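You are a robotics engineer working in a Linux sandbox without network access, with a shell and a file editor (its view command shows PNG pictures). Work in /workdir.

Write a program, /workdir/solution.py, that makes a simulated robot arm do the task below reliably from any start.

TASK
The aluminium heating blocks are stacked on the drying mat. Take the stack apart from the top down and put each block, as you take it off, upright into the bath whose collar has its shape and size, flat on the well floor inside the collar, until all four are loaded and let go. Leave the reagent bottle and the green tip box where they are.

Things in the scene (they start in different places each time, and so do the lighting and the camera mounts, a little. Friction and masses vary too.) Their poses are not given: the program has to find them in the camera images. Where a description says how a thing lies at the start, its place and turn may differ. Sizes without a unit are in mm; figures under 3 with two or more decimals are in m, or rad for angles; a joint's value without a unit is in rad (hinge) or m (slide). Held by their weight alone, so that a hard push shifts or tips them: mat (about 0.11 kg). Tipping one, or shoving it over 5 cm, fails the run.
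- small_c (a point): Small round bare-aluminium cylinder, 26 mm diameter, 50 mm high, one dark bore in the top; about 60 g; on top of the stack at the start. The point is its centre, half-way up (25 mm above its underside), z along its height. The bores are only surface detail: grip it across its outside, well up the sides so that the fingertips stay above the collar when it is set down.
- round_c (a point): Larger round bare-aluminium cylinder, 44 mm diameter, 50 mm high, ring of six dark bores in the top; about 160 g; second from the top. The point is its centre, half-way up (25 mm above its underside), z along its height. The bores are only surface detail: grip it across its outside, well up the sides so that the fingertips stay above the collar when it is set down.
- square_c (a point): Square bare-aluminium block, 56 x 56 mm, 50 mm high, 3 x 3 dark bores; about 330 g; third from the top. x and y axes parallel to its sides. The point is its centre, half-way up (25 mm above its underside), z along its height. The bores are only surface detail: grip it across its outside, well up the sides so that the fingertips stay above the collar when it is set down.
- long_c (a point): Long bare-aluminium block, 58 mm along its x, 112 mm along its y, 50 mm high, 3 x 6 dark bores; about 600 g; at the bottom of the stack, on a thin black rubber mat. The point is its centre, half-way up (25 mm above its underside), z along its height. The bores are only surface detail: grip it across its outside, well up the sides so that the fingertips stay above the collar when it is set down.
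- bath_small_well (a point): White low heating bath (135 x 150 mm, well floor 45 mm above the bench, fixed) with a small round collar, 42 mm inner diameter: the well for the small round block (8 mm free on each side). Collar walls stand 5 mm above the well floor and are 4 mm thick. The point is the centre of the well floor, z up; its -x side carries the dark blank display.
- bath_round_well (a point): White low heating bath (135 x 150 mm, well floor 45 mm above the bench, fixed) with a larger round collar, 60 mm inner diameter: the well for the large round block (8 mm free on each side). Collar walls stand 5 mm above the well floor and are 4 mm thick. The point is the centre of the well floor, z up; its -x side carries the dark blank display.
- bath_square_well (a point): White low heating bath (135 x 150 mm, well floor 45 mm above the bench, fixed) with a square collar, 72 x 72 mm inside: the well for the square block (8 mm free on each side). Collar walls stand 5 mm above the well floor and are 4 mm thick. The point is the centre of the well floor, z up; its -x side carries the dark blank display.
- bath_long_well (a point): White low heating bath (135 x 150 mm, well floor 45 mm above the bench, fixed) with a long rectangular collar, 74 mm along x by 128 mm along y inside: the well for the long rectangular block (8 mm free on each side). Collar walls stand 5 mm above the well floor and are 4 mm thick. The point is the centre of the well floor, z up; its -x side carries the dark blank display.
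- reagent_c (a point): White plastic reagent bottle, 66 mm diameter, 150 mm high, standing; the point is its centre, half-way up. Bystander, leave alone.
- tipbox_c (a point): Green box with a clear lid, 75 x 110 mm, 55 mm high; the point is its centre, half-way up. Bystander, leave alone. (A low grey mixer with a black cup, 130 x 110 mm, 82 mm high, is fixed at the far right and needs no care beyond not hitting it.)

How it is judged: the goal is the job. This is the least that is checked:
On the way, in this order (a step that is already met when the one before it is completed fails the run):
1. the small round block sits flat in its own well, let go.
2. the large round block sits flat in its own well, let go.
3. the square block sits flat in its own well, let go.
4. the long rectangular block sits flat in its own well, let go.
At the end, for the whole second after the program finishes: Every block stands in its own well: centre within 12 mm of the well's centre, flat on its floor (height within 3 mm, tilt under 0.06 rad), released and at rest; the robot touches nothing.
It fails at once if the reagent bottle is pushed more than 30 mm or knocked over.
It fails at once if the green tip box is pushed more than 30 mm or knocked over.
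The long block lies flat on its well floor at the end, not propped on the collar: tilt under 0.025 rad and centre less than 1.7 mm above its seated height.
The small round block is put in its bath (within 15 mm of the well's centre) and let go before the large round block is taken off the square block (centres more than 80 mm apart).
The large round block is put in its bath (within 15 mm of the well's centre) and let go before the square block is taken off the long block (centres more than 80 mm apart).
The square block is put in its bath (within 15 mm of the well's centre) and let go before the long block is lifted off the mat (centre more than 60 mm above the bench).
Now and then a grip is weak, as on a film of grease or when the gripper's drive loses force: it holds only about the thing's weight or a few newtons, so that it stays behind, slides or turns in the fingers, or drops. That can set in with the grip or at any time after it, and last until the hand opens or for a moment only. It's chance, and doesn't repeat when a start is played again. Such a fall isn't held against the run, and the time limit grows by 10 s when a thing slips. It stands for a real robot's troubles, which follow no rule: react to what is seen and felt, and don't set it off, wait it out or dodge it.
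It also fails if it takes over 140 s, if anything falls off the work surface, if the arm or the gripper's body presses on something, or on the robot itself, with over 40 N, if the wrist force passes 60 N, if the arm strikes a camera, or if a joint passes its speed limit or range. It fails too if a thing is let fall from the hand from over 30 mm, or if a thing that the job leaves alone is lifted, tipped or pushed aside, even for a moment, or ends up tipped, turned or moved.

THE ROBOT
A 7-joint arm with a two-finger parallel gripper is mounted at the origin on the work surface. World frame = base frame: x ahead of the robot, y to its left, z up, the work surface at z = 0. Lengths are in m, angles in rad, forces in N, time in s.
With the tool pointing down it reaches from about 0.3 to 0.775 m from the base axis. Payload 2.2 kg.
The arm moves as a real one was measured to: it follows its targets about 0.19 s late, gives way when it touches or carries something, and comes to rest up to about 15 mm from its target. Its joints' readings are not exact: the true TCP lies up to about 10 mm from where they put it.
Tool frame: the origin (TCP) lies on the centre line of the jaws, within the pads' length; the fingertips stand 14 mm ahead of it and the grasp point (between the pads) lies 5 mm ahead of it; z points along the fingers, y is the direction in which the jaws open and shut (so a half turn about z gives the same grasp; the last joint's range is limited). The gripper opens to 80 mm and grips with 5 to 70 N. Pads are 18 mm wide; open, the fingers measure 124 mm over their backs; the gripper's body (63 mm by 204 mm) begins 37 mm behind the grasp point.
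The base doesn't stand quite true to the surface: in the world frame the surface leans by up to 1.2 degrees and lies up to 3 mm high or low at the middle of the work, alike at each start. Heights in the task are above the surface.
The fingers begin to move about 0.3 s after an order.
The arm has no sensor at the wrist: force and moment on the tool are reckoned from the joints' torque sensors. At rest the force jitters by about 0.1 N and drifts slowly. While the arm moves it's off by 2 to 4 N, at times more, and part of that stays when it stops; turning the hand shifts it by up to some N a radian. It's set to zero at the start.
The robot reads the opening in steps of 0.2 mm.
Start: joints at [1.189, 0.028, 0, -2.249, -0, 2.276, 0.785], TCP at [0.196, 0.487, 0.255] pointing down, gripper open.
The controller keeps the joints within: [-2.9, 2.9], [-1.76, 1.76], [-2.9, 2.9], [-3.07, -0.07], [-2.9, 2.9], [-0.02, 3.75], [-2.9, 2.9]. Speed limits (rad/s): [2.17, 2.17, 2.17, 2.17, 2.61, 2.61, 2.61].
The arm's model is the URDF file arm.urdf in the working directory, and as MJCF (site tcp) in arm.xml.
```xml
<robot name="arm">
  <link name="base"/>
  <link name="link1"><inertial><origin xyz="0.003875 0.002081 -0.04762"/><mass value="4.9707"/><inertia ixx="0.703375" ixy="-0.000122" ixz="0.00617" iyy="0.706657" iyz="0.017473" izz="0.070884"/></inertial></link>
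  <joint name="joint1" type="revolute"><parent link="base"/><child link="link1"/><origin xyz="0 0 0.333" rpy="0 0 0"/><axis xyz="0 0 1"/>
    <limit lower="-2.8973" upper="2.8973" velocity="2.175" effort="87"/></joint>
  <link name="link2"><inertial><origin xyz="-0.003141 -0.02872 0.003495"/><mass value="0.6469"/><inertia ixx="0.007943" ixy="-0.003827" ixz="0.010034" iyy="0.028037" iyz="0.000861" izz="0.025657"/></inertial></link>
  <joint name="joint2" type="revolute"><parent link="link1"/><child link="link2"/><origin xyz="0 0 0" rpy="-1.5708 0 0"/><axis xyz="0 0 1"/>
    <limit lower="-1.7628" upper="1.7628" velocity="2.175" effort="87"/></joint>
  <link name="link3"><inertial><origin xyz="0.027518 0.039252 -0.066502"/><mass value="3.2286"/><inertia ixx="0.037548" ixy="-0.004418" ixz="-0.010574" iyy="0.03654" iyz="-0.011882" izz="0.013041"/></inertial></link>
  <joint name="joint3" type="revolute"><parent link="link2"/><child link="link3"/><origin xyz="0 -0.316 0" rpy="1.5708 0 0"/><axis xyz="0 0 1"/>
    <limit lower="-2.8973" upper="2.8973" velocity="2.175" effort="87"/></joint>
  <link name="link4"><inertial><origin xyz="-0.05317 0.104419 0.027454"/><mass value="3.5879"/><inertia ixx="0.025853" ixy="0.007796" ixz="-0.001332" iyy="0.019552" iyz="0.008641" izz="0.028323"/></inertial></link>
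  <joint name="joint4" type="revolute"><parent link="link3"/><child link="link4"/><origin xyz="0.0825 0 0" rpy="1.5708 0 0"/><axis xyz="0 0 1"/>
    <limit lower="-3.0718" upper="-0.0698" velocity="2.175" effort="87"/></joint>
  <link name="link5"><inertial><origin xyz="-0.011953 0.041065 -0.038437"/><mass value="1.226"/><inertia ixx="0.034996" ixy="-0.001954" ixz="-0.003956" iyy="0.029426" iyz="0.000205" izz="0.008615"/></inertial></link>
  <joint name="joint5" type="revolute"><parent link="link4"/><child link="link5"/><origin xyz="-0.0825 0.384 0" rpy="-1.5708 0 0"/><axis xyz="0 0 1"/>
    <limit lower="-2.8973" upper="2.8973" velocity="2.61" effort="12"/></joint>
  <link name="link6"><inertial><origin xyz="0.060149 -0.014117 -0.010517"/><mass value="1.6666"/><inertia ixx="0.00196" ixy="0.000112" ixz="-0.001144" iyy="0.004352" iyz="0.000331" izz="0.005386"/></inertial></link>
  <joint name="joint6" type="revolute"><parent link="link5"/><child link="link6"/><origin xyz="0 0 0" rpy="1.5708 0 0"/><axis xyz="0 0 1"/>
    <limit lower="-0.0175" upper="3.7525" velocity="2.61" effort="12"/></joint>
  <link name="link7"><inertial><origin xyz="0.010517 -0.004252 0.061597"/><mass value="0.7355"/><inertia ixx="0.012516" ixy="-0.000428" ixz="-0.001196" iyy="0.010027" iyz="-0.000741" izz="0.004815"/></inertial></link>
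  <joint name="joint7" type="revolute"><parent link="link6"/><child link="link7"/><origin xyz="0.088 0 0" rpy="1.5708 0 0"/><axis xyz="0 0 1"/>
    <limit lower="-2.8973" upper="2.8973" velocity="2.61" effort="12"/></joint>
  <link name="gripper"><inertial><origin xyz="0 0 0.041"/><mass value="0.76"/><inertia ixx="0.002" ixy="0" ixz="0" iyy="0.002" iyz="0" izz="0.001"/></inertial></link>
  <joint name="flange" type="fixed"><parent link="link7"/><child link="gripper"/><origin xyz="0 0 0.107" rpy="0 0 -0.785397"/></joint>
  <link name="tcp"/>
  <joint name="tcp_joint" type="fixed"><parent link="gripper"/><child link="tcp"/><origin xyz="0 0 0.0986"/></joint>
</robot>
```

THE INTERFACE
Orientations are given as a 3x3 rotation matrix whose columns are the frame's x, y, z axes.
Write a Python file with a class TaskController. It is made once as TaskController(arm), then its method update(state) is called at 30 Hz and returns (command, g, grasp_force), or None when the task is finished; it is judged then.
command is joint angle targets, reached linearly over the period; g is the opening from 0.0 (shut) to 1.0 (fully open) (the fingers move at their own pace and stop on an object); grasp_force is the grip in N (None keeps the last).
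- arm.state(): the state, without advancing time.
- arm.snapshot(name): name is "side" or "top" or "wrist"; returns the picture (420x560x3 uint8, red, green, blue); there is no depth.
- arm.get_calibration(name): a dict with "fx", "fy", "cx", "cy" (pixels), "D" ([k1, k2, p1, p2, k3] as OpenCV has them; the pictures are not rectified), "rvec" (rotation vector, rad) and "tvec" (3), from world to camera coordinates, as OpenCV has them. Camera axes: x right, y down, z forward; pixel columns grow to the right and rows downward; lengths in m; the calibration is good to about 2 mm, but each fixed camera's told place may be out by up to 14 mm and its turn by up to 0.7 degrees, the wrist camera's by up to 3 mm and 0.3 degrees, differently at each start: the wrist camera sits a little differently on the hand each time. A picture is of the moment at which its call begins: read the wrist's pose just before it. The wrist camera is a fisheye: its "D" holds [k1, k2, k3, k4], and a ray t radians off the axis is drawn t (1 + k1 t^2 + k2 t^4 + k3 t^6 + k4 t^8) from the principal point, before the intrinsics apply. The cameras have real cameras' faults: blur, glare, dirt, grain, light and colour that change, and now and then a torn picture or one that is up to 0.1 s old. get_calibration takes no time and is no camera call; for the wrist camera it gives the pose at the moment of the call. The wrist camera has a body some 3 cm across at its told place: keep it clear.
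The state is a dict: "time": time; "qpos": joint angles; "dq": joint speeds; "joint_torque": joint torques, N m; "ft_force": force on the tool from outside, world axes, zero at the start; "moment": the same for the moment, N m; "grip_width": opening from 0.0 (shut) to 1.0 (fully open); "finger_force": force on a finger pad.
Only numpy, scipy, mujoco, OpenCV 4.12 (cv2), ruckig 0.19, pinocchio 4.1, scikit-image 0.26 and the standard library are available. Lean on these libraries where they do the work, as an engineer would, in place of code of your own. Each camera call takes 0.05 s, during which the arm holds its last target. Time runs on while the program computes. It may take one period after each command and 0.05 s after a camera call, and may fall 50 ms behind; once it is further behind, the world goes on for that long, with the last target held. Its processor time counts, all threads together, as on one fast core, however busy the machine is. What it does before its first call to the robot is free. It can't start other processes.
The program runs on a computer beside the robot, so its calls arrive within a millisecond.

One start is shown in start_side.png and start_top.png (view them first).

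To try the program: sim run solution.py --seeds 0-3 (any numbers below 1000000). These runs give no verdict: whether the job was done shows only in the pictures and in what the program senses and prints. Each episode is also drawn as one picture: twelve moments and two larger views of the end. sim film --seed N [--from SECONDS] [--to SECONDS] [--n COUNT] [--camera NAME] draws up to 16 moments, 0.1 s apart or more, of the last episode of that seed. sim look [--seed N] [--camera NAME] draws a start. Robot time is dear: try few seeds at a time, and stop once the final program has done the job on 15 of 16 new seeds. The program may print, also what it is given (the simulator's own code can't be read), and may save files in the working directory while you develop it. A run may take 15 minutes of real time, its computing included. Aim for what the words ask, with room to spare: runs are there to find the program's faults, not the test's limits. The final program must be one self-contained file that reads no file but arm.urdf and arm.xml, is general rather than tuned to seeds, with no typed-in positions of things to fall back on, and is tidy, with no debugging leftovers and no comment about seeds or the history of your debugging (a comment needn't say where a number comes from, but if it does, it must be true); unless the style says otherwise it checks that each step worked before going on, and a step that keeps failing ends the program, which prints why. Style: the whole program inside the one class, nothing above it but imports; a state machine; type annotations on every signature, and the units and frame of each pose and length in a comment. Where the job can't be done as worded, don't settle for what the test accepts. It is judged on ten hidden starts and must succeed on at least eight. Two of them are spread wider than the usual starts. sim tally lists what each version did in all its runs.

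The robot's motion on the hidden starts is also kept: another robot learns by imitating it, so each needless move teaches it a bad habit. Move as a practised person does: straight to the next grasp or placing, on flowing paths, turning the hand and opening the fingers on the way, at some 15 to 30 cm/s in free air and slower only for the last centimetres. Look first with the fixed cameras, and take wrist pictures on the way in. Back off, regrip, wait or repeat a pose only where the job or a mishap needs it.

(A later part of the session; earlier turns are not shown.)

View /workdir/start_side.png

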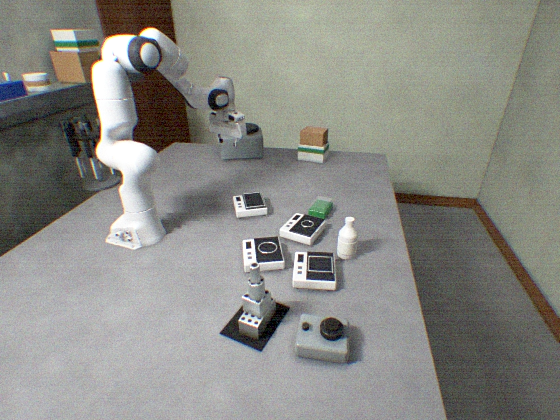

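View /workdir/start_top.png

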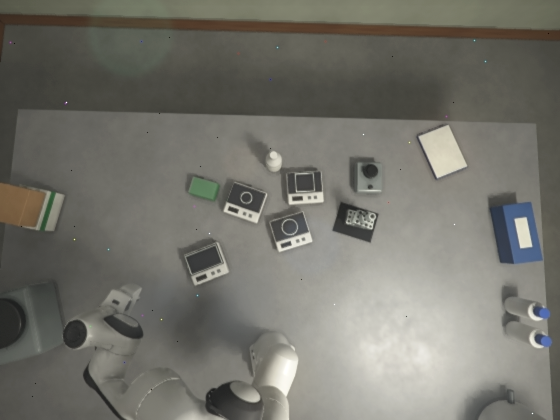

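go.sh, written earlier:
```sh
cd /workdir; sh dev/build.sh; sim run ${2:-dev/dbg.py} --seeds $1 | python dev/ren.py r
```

```bash
cd /workdir; ls -la data/g_*; rm data/g_*; python - <<'E'
s=open('dev/wrap.py').read()
s=s.replace("cal=cal,im=im,","cal=cal,im=cv2.imencode('.jpg',im,[1,93])[1],")
open('dev/wrap.py','w').write(s)
s=open('dev/off.py').read()
s=s.replace("def load(n): return pickle.load(open(f'/workdir/data/{n}.pkl','rb'))","""def load(n):
    d=pickle.load(open(f'/workdir/data/{n}.pkl','rb'))
    for i in d.get('ims',[]):
        if i['im'].ndim<3:i['im']=cv2.imdecode(i['im'],1)
    return d""")
open('dev/off.py','w').write(s)
E
sh dev/go.sh 3-4; python dev/off.py npi r3
```

View /workdir/pics/p.png

View /workdir/pics/w.png

View /workdir/pics/film_26_0.png

```text
-rw-r--r-- 1 agent agent 67108864 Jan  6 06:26 data/g_1799216796471675867.pkl
seed 3: ran (37.88 s, 0.38 s of it while the program computed)
  peaks (forces smoothed over 0.04 s; joint_speed as a share of its limit): {'wrist_N': 11.27, 'joint_speed': 0.37}
  printed:
    All four blocks are in their baths.
    9.5 seated small [-1.878  0.042 51.183] [0. 0.] 0.717
    17.1 seated round [-0.79  -1.903 54.485] [0. 0.] 0.639
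    26.6 seated square [ 1.406  1.358 64.005] [0. 0.] -0.007
    36.5 seated long [-1.954 -1.121 52.462] [0. 0.] -0.008
seed 4: ran (31.61 s, 0.38 s of it while the program computed)
  peaks (forces smoothed over 0.04 s; joint_speed as a share of its limit): {'wrist_N': 17.59, 'joint_speed': 0.55}
  printed:
    All four blocks are in their baths.
    9.2 seated small [-0.356 -1.538 45.032] [0. 0.] 0.49
    15.4 seated round [-1.422 -0.29  54.247] [0. 0.] 0.073
    30.2 seated long [-1.101  0.088 51.632] [0. 0.] 0.001
seed 3 drawn, picture: /workdir/pics/film_28_3.png
seed 4 drawn, picture: /workdir/pics/film_28_4.png
2 run
0.00 STATE _survey small off [0. 0. 0.] goal [0.195 0.487 0.249 1.189 0.002]
0.53 grip small 0.02 0.0 0.0 0.314 0.629 [ 0.472 -0.416  0.183  1.189  0.   ]
0.53 STATE _approach small off [-276.2  902.9   65.6] goal [ 0.472 -0.416  0.183  1.189  0.   ]
0.57 sight bath_square [369.5 434.3  52.2] -0.268 share 0.803 1.0 sw 0.192 v 0.0
0.88 sight bath_square [369.2 434.3  52.7] -0.265 share 0.88 1.0 sw 0.246 v 0.108
1.20 sight bath_square [369.  433.2  53.1] -0.26 share 0.824 1.0 sw 0.407 v 0.284
1.52 sight bath_square [368.5 430.8  52.8] -0.258 share 0.838 1.0 sw 0.534 v 0.301
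1.83 sight bath_round [508.2  67.8  50.5] 0.024 share 0.762 1.0 sw 0.268 v 0.297
2.15 sight bath_round [506.4  65.1  51.1] 0.02 share 0.792 1.0 sw 0.325 v 0.293
2.47 sight bath_small [ 582.5 -140.8   50.2] 0.382 share 0.804 1.0 sw 0.395 v 0.284
2.78 sight bath_small [ 579.  -141.6   50.1] 0.383 share 0.821 1.0 sw 0.32 v 0.29
3.10 sight bath_long [708.2  49.6  48.7] 0.077 share 0.653 1.0 sw 0.159 v 0.28
3.42 sight mat [ 475.1 -409.4   10.7] -0.481 share 1.0 0.663 sw -0.01 v 0.292
3.42 sight bath_long [704.6  47.7  47.3] 0.079 share 0.688 0.453 sw -0.027 v 0.292
3.73 sight mat [ 473.3 -412.1    8.3] -0.479 share 0.877 0.849 sw 0.048 v 0.287
3.73 sight bath_small [ 572.8 -146.7   45. ] 0.38 share 0.75 1.0 sw 0.259 v 0.287
3.92 sight mat [ 472.4 -413.7    5.6] -0.478 share 0.78 0.953 sw 0.091 v 0.26
3.92 sight bath_small [ 571.9 -147.    43.1] 0.381 share 0.732 1.0 sw 0.225 v 0.26
4.10 sight mat [ 471.3 -414.7    4.7] -0.475 share 0.826 1.0 sw 0.071 v 0.225
4.10 sight small [ 463.4 -420.3  202.4] -0.478 share 0.938 1.0 sw 0.142 v 0.225
4.10 sight bath_small [ 570.5 -147.4   42.6] 0.387 share 0.682 0.982 sw 0.18 v 0.225
4.28 sight mat [ 470.4 -414.9    2. ] -0.477 share 0.791 1.0 sw 0.079 v 0.147
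4.28 sight small [ 462.3 -421.2  200.5] -0.478 share 0.969 1.0 sw 0.046 v 0.147
4.28 sight bath_small [ 569.2 -147.2   42. ] 0.387 share 0.732 0.732 sw 0.04 v 0.147
4.47 sight mat [ 469.8 -414.8    1.6] -0.476 share 0.791 1.0 sw 0.051 v 0.07
4.47 sight small [ 461.9 -420.4  201. ] -0.478 share 1.0 1.0 sw 0.014 v 0.07
4.47 sight bath_small [ 568.8 -147.1   41.1] 0.376 share 0.875 0.5 sw -0.079 v 0.07
4.47 STATE _descend small off [ 4.7 10.2 64.7] goal [ 0.462 -0.42   0.181  1.189  0.   ]
4.65 sight small [ 462.1 -419.7  201.6] -0.478 share 1.0 1.0 sw -0.006 v 0.035
4.83 sight small [ 462.  -419.7  201.4] -0.478 share 1.0 1.0 sw -0.006 v 0.011
5.02 sight small [ 462.2 -419.4  202. ] -0.478 share 1.0 1.0 sw -0.012 v 0.071
5.20 sight small [ 462.7 -418.8  202.9] -0.478 share 1.0 1.0 sw -0.024 v 0.101
5.38 sight small [ 463.2 -418.2  203.6] -0.478 share 1.0 1.0 sw -0.023 v 0.093
5.50 STATE _close small off [-0.2  1.5  7. ] goal [ 0.463 -0.419  0.182  1.189  0.   ]
6.17 STATE _carry small off [-110.7 -273.3  107.4] goal [ 0.574 -0.145  0.073  1.189  0.   ]
6.20 load [  1.3  -0.6 -23.5] [ 0.001 -0.008] 1.667 share 0.812 1.0 was [ -0.5  -0.3 -21.9]
6.52 load [  1.9  -0.7 -24. ] [-0.003 -0.007] 1.667 share 0.812 1.0 was [  1.3  -0.6 -23.5]
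6.83 load [  1.9  -0.6 -24. ] [-0.005 -0.007] 1.667 share 0.812 1.0 was [  1.9  -0.7 -24. ]
7.15 load [  1.9  -0.7 -24. ] [-0.009 -0.006] 1.667 share 0.812 1.0 was [  1.9  -0.6 -24. ]
7.15 sight bath_small [ 571.6 -143.6   43. ] 0.389 share 0.66 0.839 sw 0.036 v 0.333
7.47 load [  1.8  -0.6 -23.9] [-0.003 -0.008] 1.667 share 0.812 1.0 was [  1.9  -0.7 -24. ]
7.47 sight bath_small [ 574.7 -142.7   44.7] 0.394 share 0.714 1.0 sw 0.229 v 0.287
7.65 load [  1.6  -0.6 -23.8] [-0.001 -0.007] 1.667 share 0.812 1.0 was [  1.8  -0.6 -23.9]
7.65 sight bath_small [ 575.9 -142.8   45.9] 0.39 share 0.696 1.0 sw 0.103 v 0.263
7.73 STATE _lower small off [-25.  -60.3  61.2] goal [ 0.573 -0.147  0.071  1.189  0.   ]
7.83 load [  1.6  -0.7 -23.9] [ 0.002 -0.008] 1.667 share 0.812 1.0 was [  1.6  -0.6 -23.8]
7.83 sight bath_small [ 576.9 -142.9   46.3] 0.385 share 0.851 0.902 sw 0.1 v 0.23
8.02 load [  1.5  -0.7 -23.8] [ 0.005 -0.009] 1.667 share 0.812 1.0 was [  1.6  -0.7 -23.9]
8.02 sight bath_small [ 577.7 -143.1   46.6] 0.379 share 1.0 0.652 sw 0.161 v 0.142
8.20 load [  1.4  -0.6 -23.7] [ 0.004 -0.007] 1.667 share 0.812 1.0 was [  1.5  -0.7 -23.8]
8.20 sight bath_small [ 578.  -143.    46.9] 0.378 share 1.0 0.482 sw 0.146 v 0.057
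8.38 load [  1.3  -0.6 -23.6] [ 0.002 -0.006] 1.668 share 0.812 1.0 was [  1.4  -0.6 -23.7]
8.38 sight bath_small [ 578.1 -142.5   46.8] 0.379 share 1.0 0.482 sw 0.073 v 0.075
8.70 STATE _release small off [-3.567 -1.32   1.593] goal [ 0.577 -0.144  0.072  1.189  0.   ]
9.13 grip round 0.02 0.0 0.0 0.314 0.629 [ 0.463 -0.419  0.132  1.189  0.   ]
9.13 STATE _approach round off [113.8 275.  -58.5] goal [ 0.463 -0.419  0.132  1.189  0.   ]
9.17 sight small [ 575.6 -143.6   97.2] -0.475 share 0.821 0.875 sw 0.017 v 0.007
9.48 sight small [ 575.7 -143.3   97.4] -0.475 share 0.875 1.0 sw 0.011 v 0.015
9.48 seated small [-1.9  0.  51.2] [0. 0.] 0.717
9.80 sight bath_round [500.   60.9  45.4] 0.03 share 0.708 1.0 sw 0.423 v 0.158
10.12 sight bath_round [498.   58.7  43.3] 0.027 share 0.773 0.985 sw 0.384 v 0.289
10.80 sight round [ 466.9 -409.1  159.2] -0.893 share 0.948 0.806 sw 0.206 v 0.252
10.98 sight round [ 465.1 -410.8  159.2] -0.892 share 1.0 1.0 sw 0.245 v 0.187
11.17 sight round [ 464.  -411.7  159.1] -0.889 share 0.986 1.0 sw 0.115 v 0.08
11.17 STATE _descend round off [-4.5 -3.7 53.9] goal [ 0.464 -0.412  0.139  1.189  0.   ]
11.35 sight round [ 463.9 -412.   159.4] -0.891 share 0.986 1.0 sw 0.1 v 0.04
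11.53 sight round [ 464.1 -412.   159.6] -0.892 share 0.986 1.0 sw 0.123 v 0.035
11.72 sight round [ 464.3 -411.7  159.6] -0.891 share 0.986 1.0 sw 0.127 v 0.047
11.90 sight round [ 464.5 -411.3  159.3] -0.89 share 0.972 1.0 sw 0.093 v 0.098
12.08 sight round [ 464.9 -410.9  158.7] -0.89 share 0.972 1.0 sw 0.044 v 0.098
12.23 STATE _close round off [-0.2  1.5  6. ] goal [ 0.465 -0.411  0.139  1.189  0.   ]
12.90 STATE _carry round off [ -38.3 -473.7   62.4] goal [0.503 0.063 0.075 1.189 0.   ]
12.93 load [  0.7  -1.1 -20. ] [ 0.009 -0.01 ] 2.078 share 0.877 0.903 was [ -0.4  -0.2 -21.9]
13.25 load [  0.6  -1.1 -19.9] [ 0.014 -0.014] 2.076 share 0.862 0.903 was [  0.7  -1.1 -20. ]
13.57 load [  0.6  -1.1 -19.9] [ 0.015 -0.014] 2.077 share 0.862 0.903 was [  0.6  -1.1 -19.9]
13.88 load [  0.6  -1.1 -19.9] [ 0.013 -0.014] 2.076 share 0.877 0.903 was [  0.6  -1.1 -19.9]
14.20 load [  0.4  -1.1 -19.8] [ 0.008 -0.013] 2.078 share 0.877 0.903 was [  0.6  -1.1 -19.9]
14.52 load [  0.5  -1.2 -19.9] [ 0.008 -0.009] 2.081 share 0.892 0.903 was [  0.4  -1.1 -19.8]
14.52 sight bath_round [499.7  63.5  43.2] 0.031 share 0.867 0.692 sw 0.223 v 0.294
14.80 load [  0.5  -1.1 -20. ] [ 0.009 -0.013] 2.077 share 0.815 0.903 was [  0.5  -1.2 -19.9]
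14.80 sight bath_round [501.9  63.7  46.3] 0.036 share 0.969 1.0 sw 0.378 v 0.286
14.98 load [  0.5  -1.1 -20. ] [ 0.009 -0.014] 2.074 share 0.846 0.903 was [  0.5  -1.1 -20. ]
14.98 sight bath_round [502.9  64.   46.2] 0.037 share 0.985 1.0 sw 0.212 v 0.266
15.07 STATE _lower round off [ -6.2 -67.   45.2] goal [0.503 0.062 0.076 1.189 0.   ]
15.17 load [  0.4  -1.1 -19.8] [ 0.007 -0.013] 2.077 share 0.862 0.903 was [  0.5  -1.1 -20. ]
15.17 sight bath_round [503.9  64.   46.5] 0.036 share 0.908 0.923 sw 0.117 v 0.221
15.35 load [  0.5  -1.1 -19.9] [ 0.004 -0.016] 2.073 share 0.831 0.903 was [  0.4  -1.1 -19.8]
15.35 sight bath_round [504.5  63.9  47. ] 0.03 share 1.0 0.677 sw 0.152 v 0.134
15.53 load [  0.5  -1.1 -19.9] [ 0.007 -0.015] 2.074 share 0.831 0.903 was [  0.5  -1.1 -19.9]
15.53 sight bath_round [504.7  64.   47.1] 0.026 share 1.0 0.546 sw 0.153 v 0.051
15.72 load [  0.5  -1.1 -19.8] [ 0.006 -0.015] 2.075 share 0.846 0.903 was [  0.5  -1.1 -19.9]
15.72 sight bath_round [504.6  64.3  46.8] 0.027 share 1.0 0.538 sw 0.131 v 0.078
16.03 STATE _release round off [-1.4 -1.4  5. ] goal [0.505 0.063 0.077 1.189 0.   ]
16.47 grip square 0.02 0.0 0.0 0.409 1.954 [ 0.463 -0.419  0.082  1.095  0.   ]
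16.47 STATE _approach square off [ 41.5 481.9  -1.1] goal [ 0.463 -0.419  0.082  1.095  0.   ]
16.50 sight round [503.3  62.8 101.2] -0.906 share 0.839 0.861 sw 0.011 v 0.011
16.82 sight round [503.3  62.8 101.2] -0.906 share 0.842 0.792 sw 0.051 v 0.012
17.13 sight round [503.3  61.7 101.3] -0.904 share 0.958 1.0 sw 0.193 v 0.152
17.13 seated round [-0.8 -1.9 54.5] [0. 0.] 0.639
17.13 sight bath_long [713.9  57.3  50.4] 0.085 share 0.729 1.0 sw 0.08 v 0.152
17.45 sight bath_long [713.7  54.2  49. ] 0.075 share 0.688 1.0 sw 0.115 v 0.303
17.77 sight bath_long [711.   53.9  47.2] 0.083 share 0.709 0.647 sw -0.01 v 0.297
18.77 sight square [ 469.6 -399.4  115.7] -0.337 share 0.991 0.981 sw 0.704 v 0.25
18.95 sight square [ 468.3 -402.9  115.8] -0.336 share 0.963 1.0 sw 0.743 v 0.176
19.13 sight square [ 467.7 -405.1  115.7] -0.338 share 0.972 1.0 sw 0.683 v 0.043
19.13 STATE _descend square off [-10.2  -6.2  49.2] goal [ 0.468 -0.405  0.096  1.234  0.   ]
19.32 sight square [ 467.9 -405.   116.5] -0.339 share 0.963 1.0 sw 0.709 v 0.082
19.50 sight square [ 468.3 -404.7  116.7] -0.338 share 0.963 1.0 sw 0.689 v 0.004
19.68 sight square [ 468.1 -404.6  116.4] -0.337 share 0.963 1.0 sw 0.68 v 0.057
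19.87 sight square [ 468.1 -404.5  115.2] -0.337 share 0.954 1.0 sw 0.684 v 0.097
20.05 sight square [ 468.4 -404.1  113.7] -0.335 share 0.963 1.0 sw 0.682 v 0.1
20.20 STATE _close square off [-1.   1.9  5.6] goal [ 0.468 -0.405  0.096  1.234  0.   ]
20.80 STATE _carry square off [  99.4 -838.    13.4] goal [0.368 0.435 0.081 1.311 0.   ]
20.83 load [  2.4  -1.8 -19.1] [ 0.008 -0.006] 1.57 share 0.616 0.796 was [ -0.8   0.9 -22. ]
21.15 load [  2.3  -1.8 -19. ] [ 0.007 -0.004] 1.571 share 0.651 0.796 was [ -0.8   0.9 -22. ]
21.47 load [  3.3  -1.6 -19.9] [ 0.003 -0.003] 1.571 share 0.552 0.806 was [ -0.8   0.9 -22. ]
21.78 load [  2.2  -2.2 -19.1] [ 0.009 -0.002] 1.576 share 0.692 0.722 was [ -0.8   0.9 -22. ]
22.10 load [  2.2  -2.1 -19. ] [ 0.005 -0.006] 1.571 share 0.675 0.741 was [ -0.8   0.9 -22. ]
22.42 load [  2.4  -2.2 -19.3] [-0.001 -0.003] 1.57 share 0.659 0.759 was [ -0.8   0.9 -22. ]
22.73 load [  2.3  -1.5 -19.1] [ 0.002 -0.002] 1.57 share 0.609 0.806 was [ -0.8   0.9 -22. ]
23.05 load [  1.1  -1.7 -18.1] [ 0.003 -0.008] 1.569 share 0.851 0.806 was [ -0.8   0.9 -22. ]
23.37 load [  0.   -1.5 -17.2] [ 0.01  -0.014] 1.564 share 0.966 0.806 was [  1.1  -1.7 -18.1]
23.68 load [ -0.   -1.5 -17.2] [ 0.009 -0.013] 1.565 share 0.966 0.806 was [  0.   -1.5 -17.2]
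23.68 sight bath_square [365.  430.1  48.3] -0.248 share 0.634 0.5 sw 0.094 v 0.292
24.00 load [ -0.1  -1.5 -17.1] [ 0.009 -0.013] 1.565 share 0.977 0.806 was [ -0.   -1.5 -17.2]
24.00 sight bath_square [365.  432.4  49.4] -0.25 share 0.803 1.0 sw 0.481 v 0.289
24.18 load [ -0.1  -1.5 -17.1] [ 0.009 -0.016] 1.563 share 0.977 0.806 was [ -0.1  -1.5 -17.1]
24.18 sight bath_square [366.1 432.5  49.7] -0.25 share 0.887 1.0 sw 0.232 v 0.257
24.27 STATE _lower square off [  2.4 -72.6  39.3] goal [0.368 0.433 0.084 1.313 0.   ]
24.37 load [ -0.1  -1.4 -17.1] [ 0.009 -0.016] 1.563 share 0.977 0.806 was [ -0.1  -1.5 -17.1]
24.37 sight bath_square [366.9 432.5  49.5] -0.253 share 0.91 0.859 sw 0.143 v 0.22
24.55 load [ -0.1  -1.5 -17.1] [ 0.009 -0.014] 1.564 share 0.977 0.806 was [ -0.1  -1.4 -17.1]
24.55 sight bath_square [367.3 432.4  49.9] -0.254 share 1.0 0.627 sw 0.147 v 0.132
24.73 load [ -0.1  -1.5 -17.1] [ 0.009 -0.016] 1.563 share 0.977 0.806 was [ -0.1  -1.5 -17.1]
24.73 sight bath_square [367.1 432.1  49.8] -0.258 share 0.986 0.514 sw 0.227 v 0.061
24.92 load [ -0.1  -1.5 -17.1] [ 0.008 -0.015] 1.563 share 0.977 0.806 was [ -0.1  -1.5 -17.1]
24.92 sight bath_square [366.8 432.1  49.8] -0.261 share 0.972 0.507 sw 0.231 v 0.08
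25.13 STATE _release square off [ 0.3 -1.3 11.6] goal [0.368 0.432 0.083 1.305 0.   ]
25.57 grip long 0.02 0.0 0.0 0.874 20.1 [ 0.463 -0.419  0.032  1.095  0.   ]
25.57 grip long 0.014 0.0 0.0 0.874 18.9 [ 0.463 -0.419  0.038  1.095  0.   ]
25.57 grip long 0.02 0.011 0.0 0.874 13.8 [ 0.468 -0.409  0.032  1.095  0.   ]
25.57 grip long 0.02 0.0 0.25 0.874 13.6 [ 0.463 -0.419  0.032  1.095  0.25 ]
25.57 grip long 0.014 0.0 0.25 0.874 11.3 [ 0.463 -0.419  0.038  1.095  0.25 ]
25.57 grip long 0.02 0.022 0.0 0.874 9.7 [ 0.473 -0.4    0.032  1.095  0.   ]
25.57 grip long 0.02 0.011 0.25 0.874 7.6 [ 0.468 -0.409  0.032  1.095  0.25 ]
25.57 STATE _approach long off [-99.4 839.7  60.3] goal [ 0.468 -0.409  0.032  1.095  0.25 ]
25.60 sight square [367.9 433.6 110.9] -0.26 share 0.874 0.806 sw 0.626 v 0.027
25.92 sight square [367.9 433.7 110.8] -0.26 share 0.841 0.759 sw 0.639 v 0.019
26.23 sight square [368.4 433.2 112.9] -0.258 share 0.917 1.0 sw 0.689 v 0.153
26.55 sight square [369.1 427.3 113.8] -0.271 share 0.981 1.0 sw 0.871 v 0.305
26.55 seated square [ 1.4  1.4 64. ] [0. 0.] -0.007
29.13 sight long [ 469.2 -412.3   54.9] -0.441 share 0.902 0.847 sw 0.164 v 0.251
29.32 sight long [ 468.3 -412.2   55.1] -0.44 share 0.965 1.0 sw 0.284 v 0.189
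29.50 sight long [ 467.9 -412.2   55.2] -0.438 share 1.0 1.0 sw 0.26 v 0.092
29.50 STATE _descend long off [-11.5   1.6  59.8] goal [ 0.473 -0.402  0.035  1.131  0.25 ]
29.68 sight long [ 467.8 -412.2   55.5] -0.439 share 0.993 1.0 sw 0.22 v 0.029
29.87 sight long [ 467.8 -412.4   55.5] -0.438 share 1.0 1.0 sw 0.214 v 0.035
30.05 sight long [ 468.  -412.3   55.5] -0.438 share 0.993 1.0 sw 0.215 v 0.057
30.23 sight long [ 468.2 -412.    55.5] -0.438 share 0.965 1.0 sw 0.218 v 0.098
30.97 STATE _close long off [-0.904  2.256 -1.675] goal [ 0.473 -0.402  0.035  1.133  0.25 ]
31.57 STATE _carry long off [-237.9 -468.   -43.1] goal [0.711 0.066 0.079 1.653 0.25 ]
31.60 load [-14.7  -0.8 -16.4] [-0.252 -0.01 ] 1.568 share 0.972 0.5 was [-16.2   0.1 -16.4]
31.92 load [-14.8  -0.8 -16.3] [-0.252 -0.012] 1.566 share 0.958 0.5 was [-14.7  -0.8 -16.4]
32.23 load [-14.7  -0.9 -16.3] [-0.255 -0.011] 1.568 share 0.986 0.5 was [-14.8  -0.8 -16.3]
32.55 load [-14.4  -0.9 -16.4] [-0.258 -0.012] 1.569 share 0.972 0.5 was [-14.7  -0.9 -16.3]
32.87 load [-14.5  -0.7 -16.4] [-0.258 -0.015] 1.565 share 0.972 0.5 was [-14.4  -0.9 -16.4]
33.18 load [-14.6  -0.7 -16.5] [-0.256 -0.017] 1.564 share 0.986 0.5 was [-14.5  -0.7 -16.4]
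33.50 load [-14.5  -0.8 -16.5] [-0.256 -0.016] 1.565 share 0.972 0.5 was [-14.6  -0.7 -16.5]
33.50 sight bath_long [710.7  53.6  51.9] 0.089 share 0.776 0.5 sw 0.623 v 0.283
33.68 load [-14.5  -0.8 -16.5] [-0.256 -0.014] 1.566 share 0.972 0.5 was [-14.5  -0.8 -16.5]
33.68 sight bath_long [712.5  52.5  51.5] 0.081 share 0.763 0.794 sw 0.633 v 0.254
33.87 load [-14.5  -0.8 -16.5] [-0.256 -0.015] 1.566 share 0.958 0.5 was [-14.5  -0.8 -16.5]
33.87 sight bath_long [713.4  52.4  52.6] 0.078 share 0.76 0.859 sw 0.558 v 0.258
34.05 load [-14.5  -0.8 -16.5] [-0.256 -0.015] 1.565 share 0.972 0.5 was [-14.5  -0.8 -16.5]
34.05 sight bath_long [714.   51.8  52.7] 0.077 share 0.784 0.571 sw 0.202 v 0.222
34.13 STATE _lower long off [-22.4 -21.6  69. ] goal [0.713 0.063 0.082 1.639 0.258]
34.23 load [-14.5  -0.8 -16.6] [-0.255 -0.014] 1.566 share 0.972 0.5 was [-14.5  -0.8 -16.5]
34.23 sight bath_long [714.6  51.3  52.3] 0.078 share 0.868 0.4 sw 0.259 v 0.134
34.42 load [-14.6  -0.8 -16.5] [-0.255 -0.014] 1.566 share 0.972 0.5 was [-14.5  -0.8 -16.6]
34.42 sight bath_long [714.6  51.5  52.1] 0.081 share 0.818 0.324 sw 0.121 v 0.107
34.60 load [-14.6  -0.8 -16.4] [-0.256 -0.013] 1.565 share 0.972 0.5 was [-14.6  -0.8 -16.5]
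34.60 sight bath_long [714.4  52.2  52.4] 0.079 share 0.66 0.312 sw 0.159 v 0.124
35.12 STATE _release long off [-2.419  0.054  2.64 ] goal [0.714 0.062 0.083 1.641 0.259]
35.55 STATE _withdraw long off [-1.564 -0.157  1.771] goal [0.714 0.062 0.083 1.641 0.259]
36.32 sight long [712.1  51.1 104.4] 0.072 share 0.924 1.0 sw 0.139 v 0.169
36.50 sight long [712.   50.1 104.6] 0.071 share 0.986 1.0 sw 0.092 v 0.115
36.50 seated long [-2.  -1.1 52.5] [0. 0.] -0.008
36.58 STATE None long off [ 3.8 -1.  78. ] goal [0.714 0.062 0.083 1.641 0.259]
```

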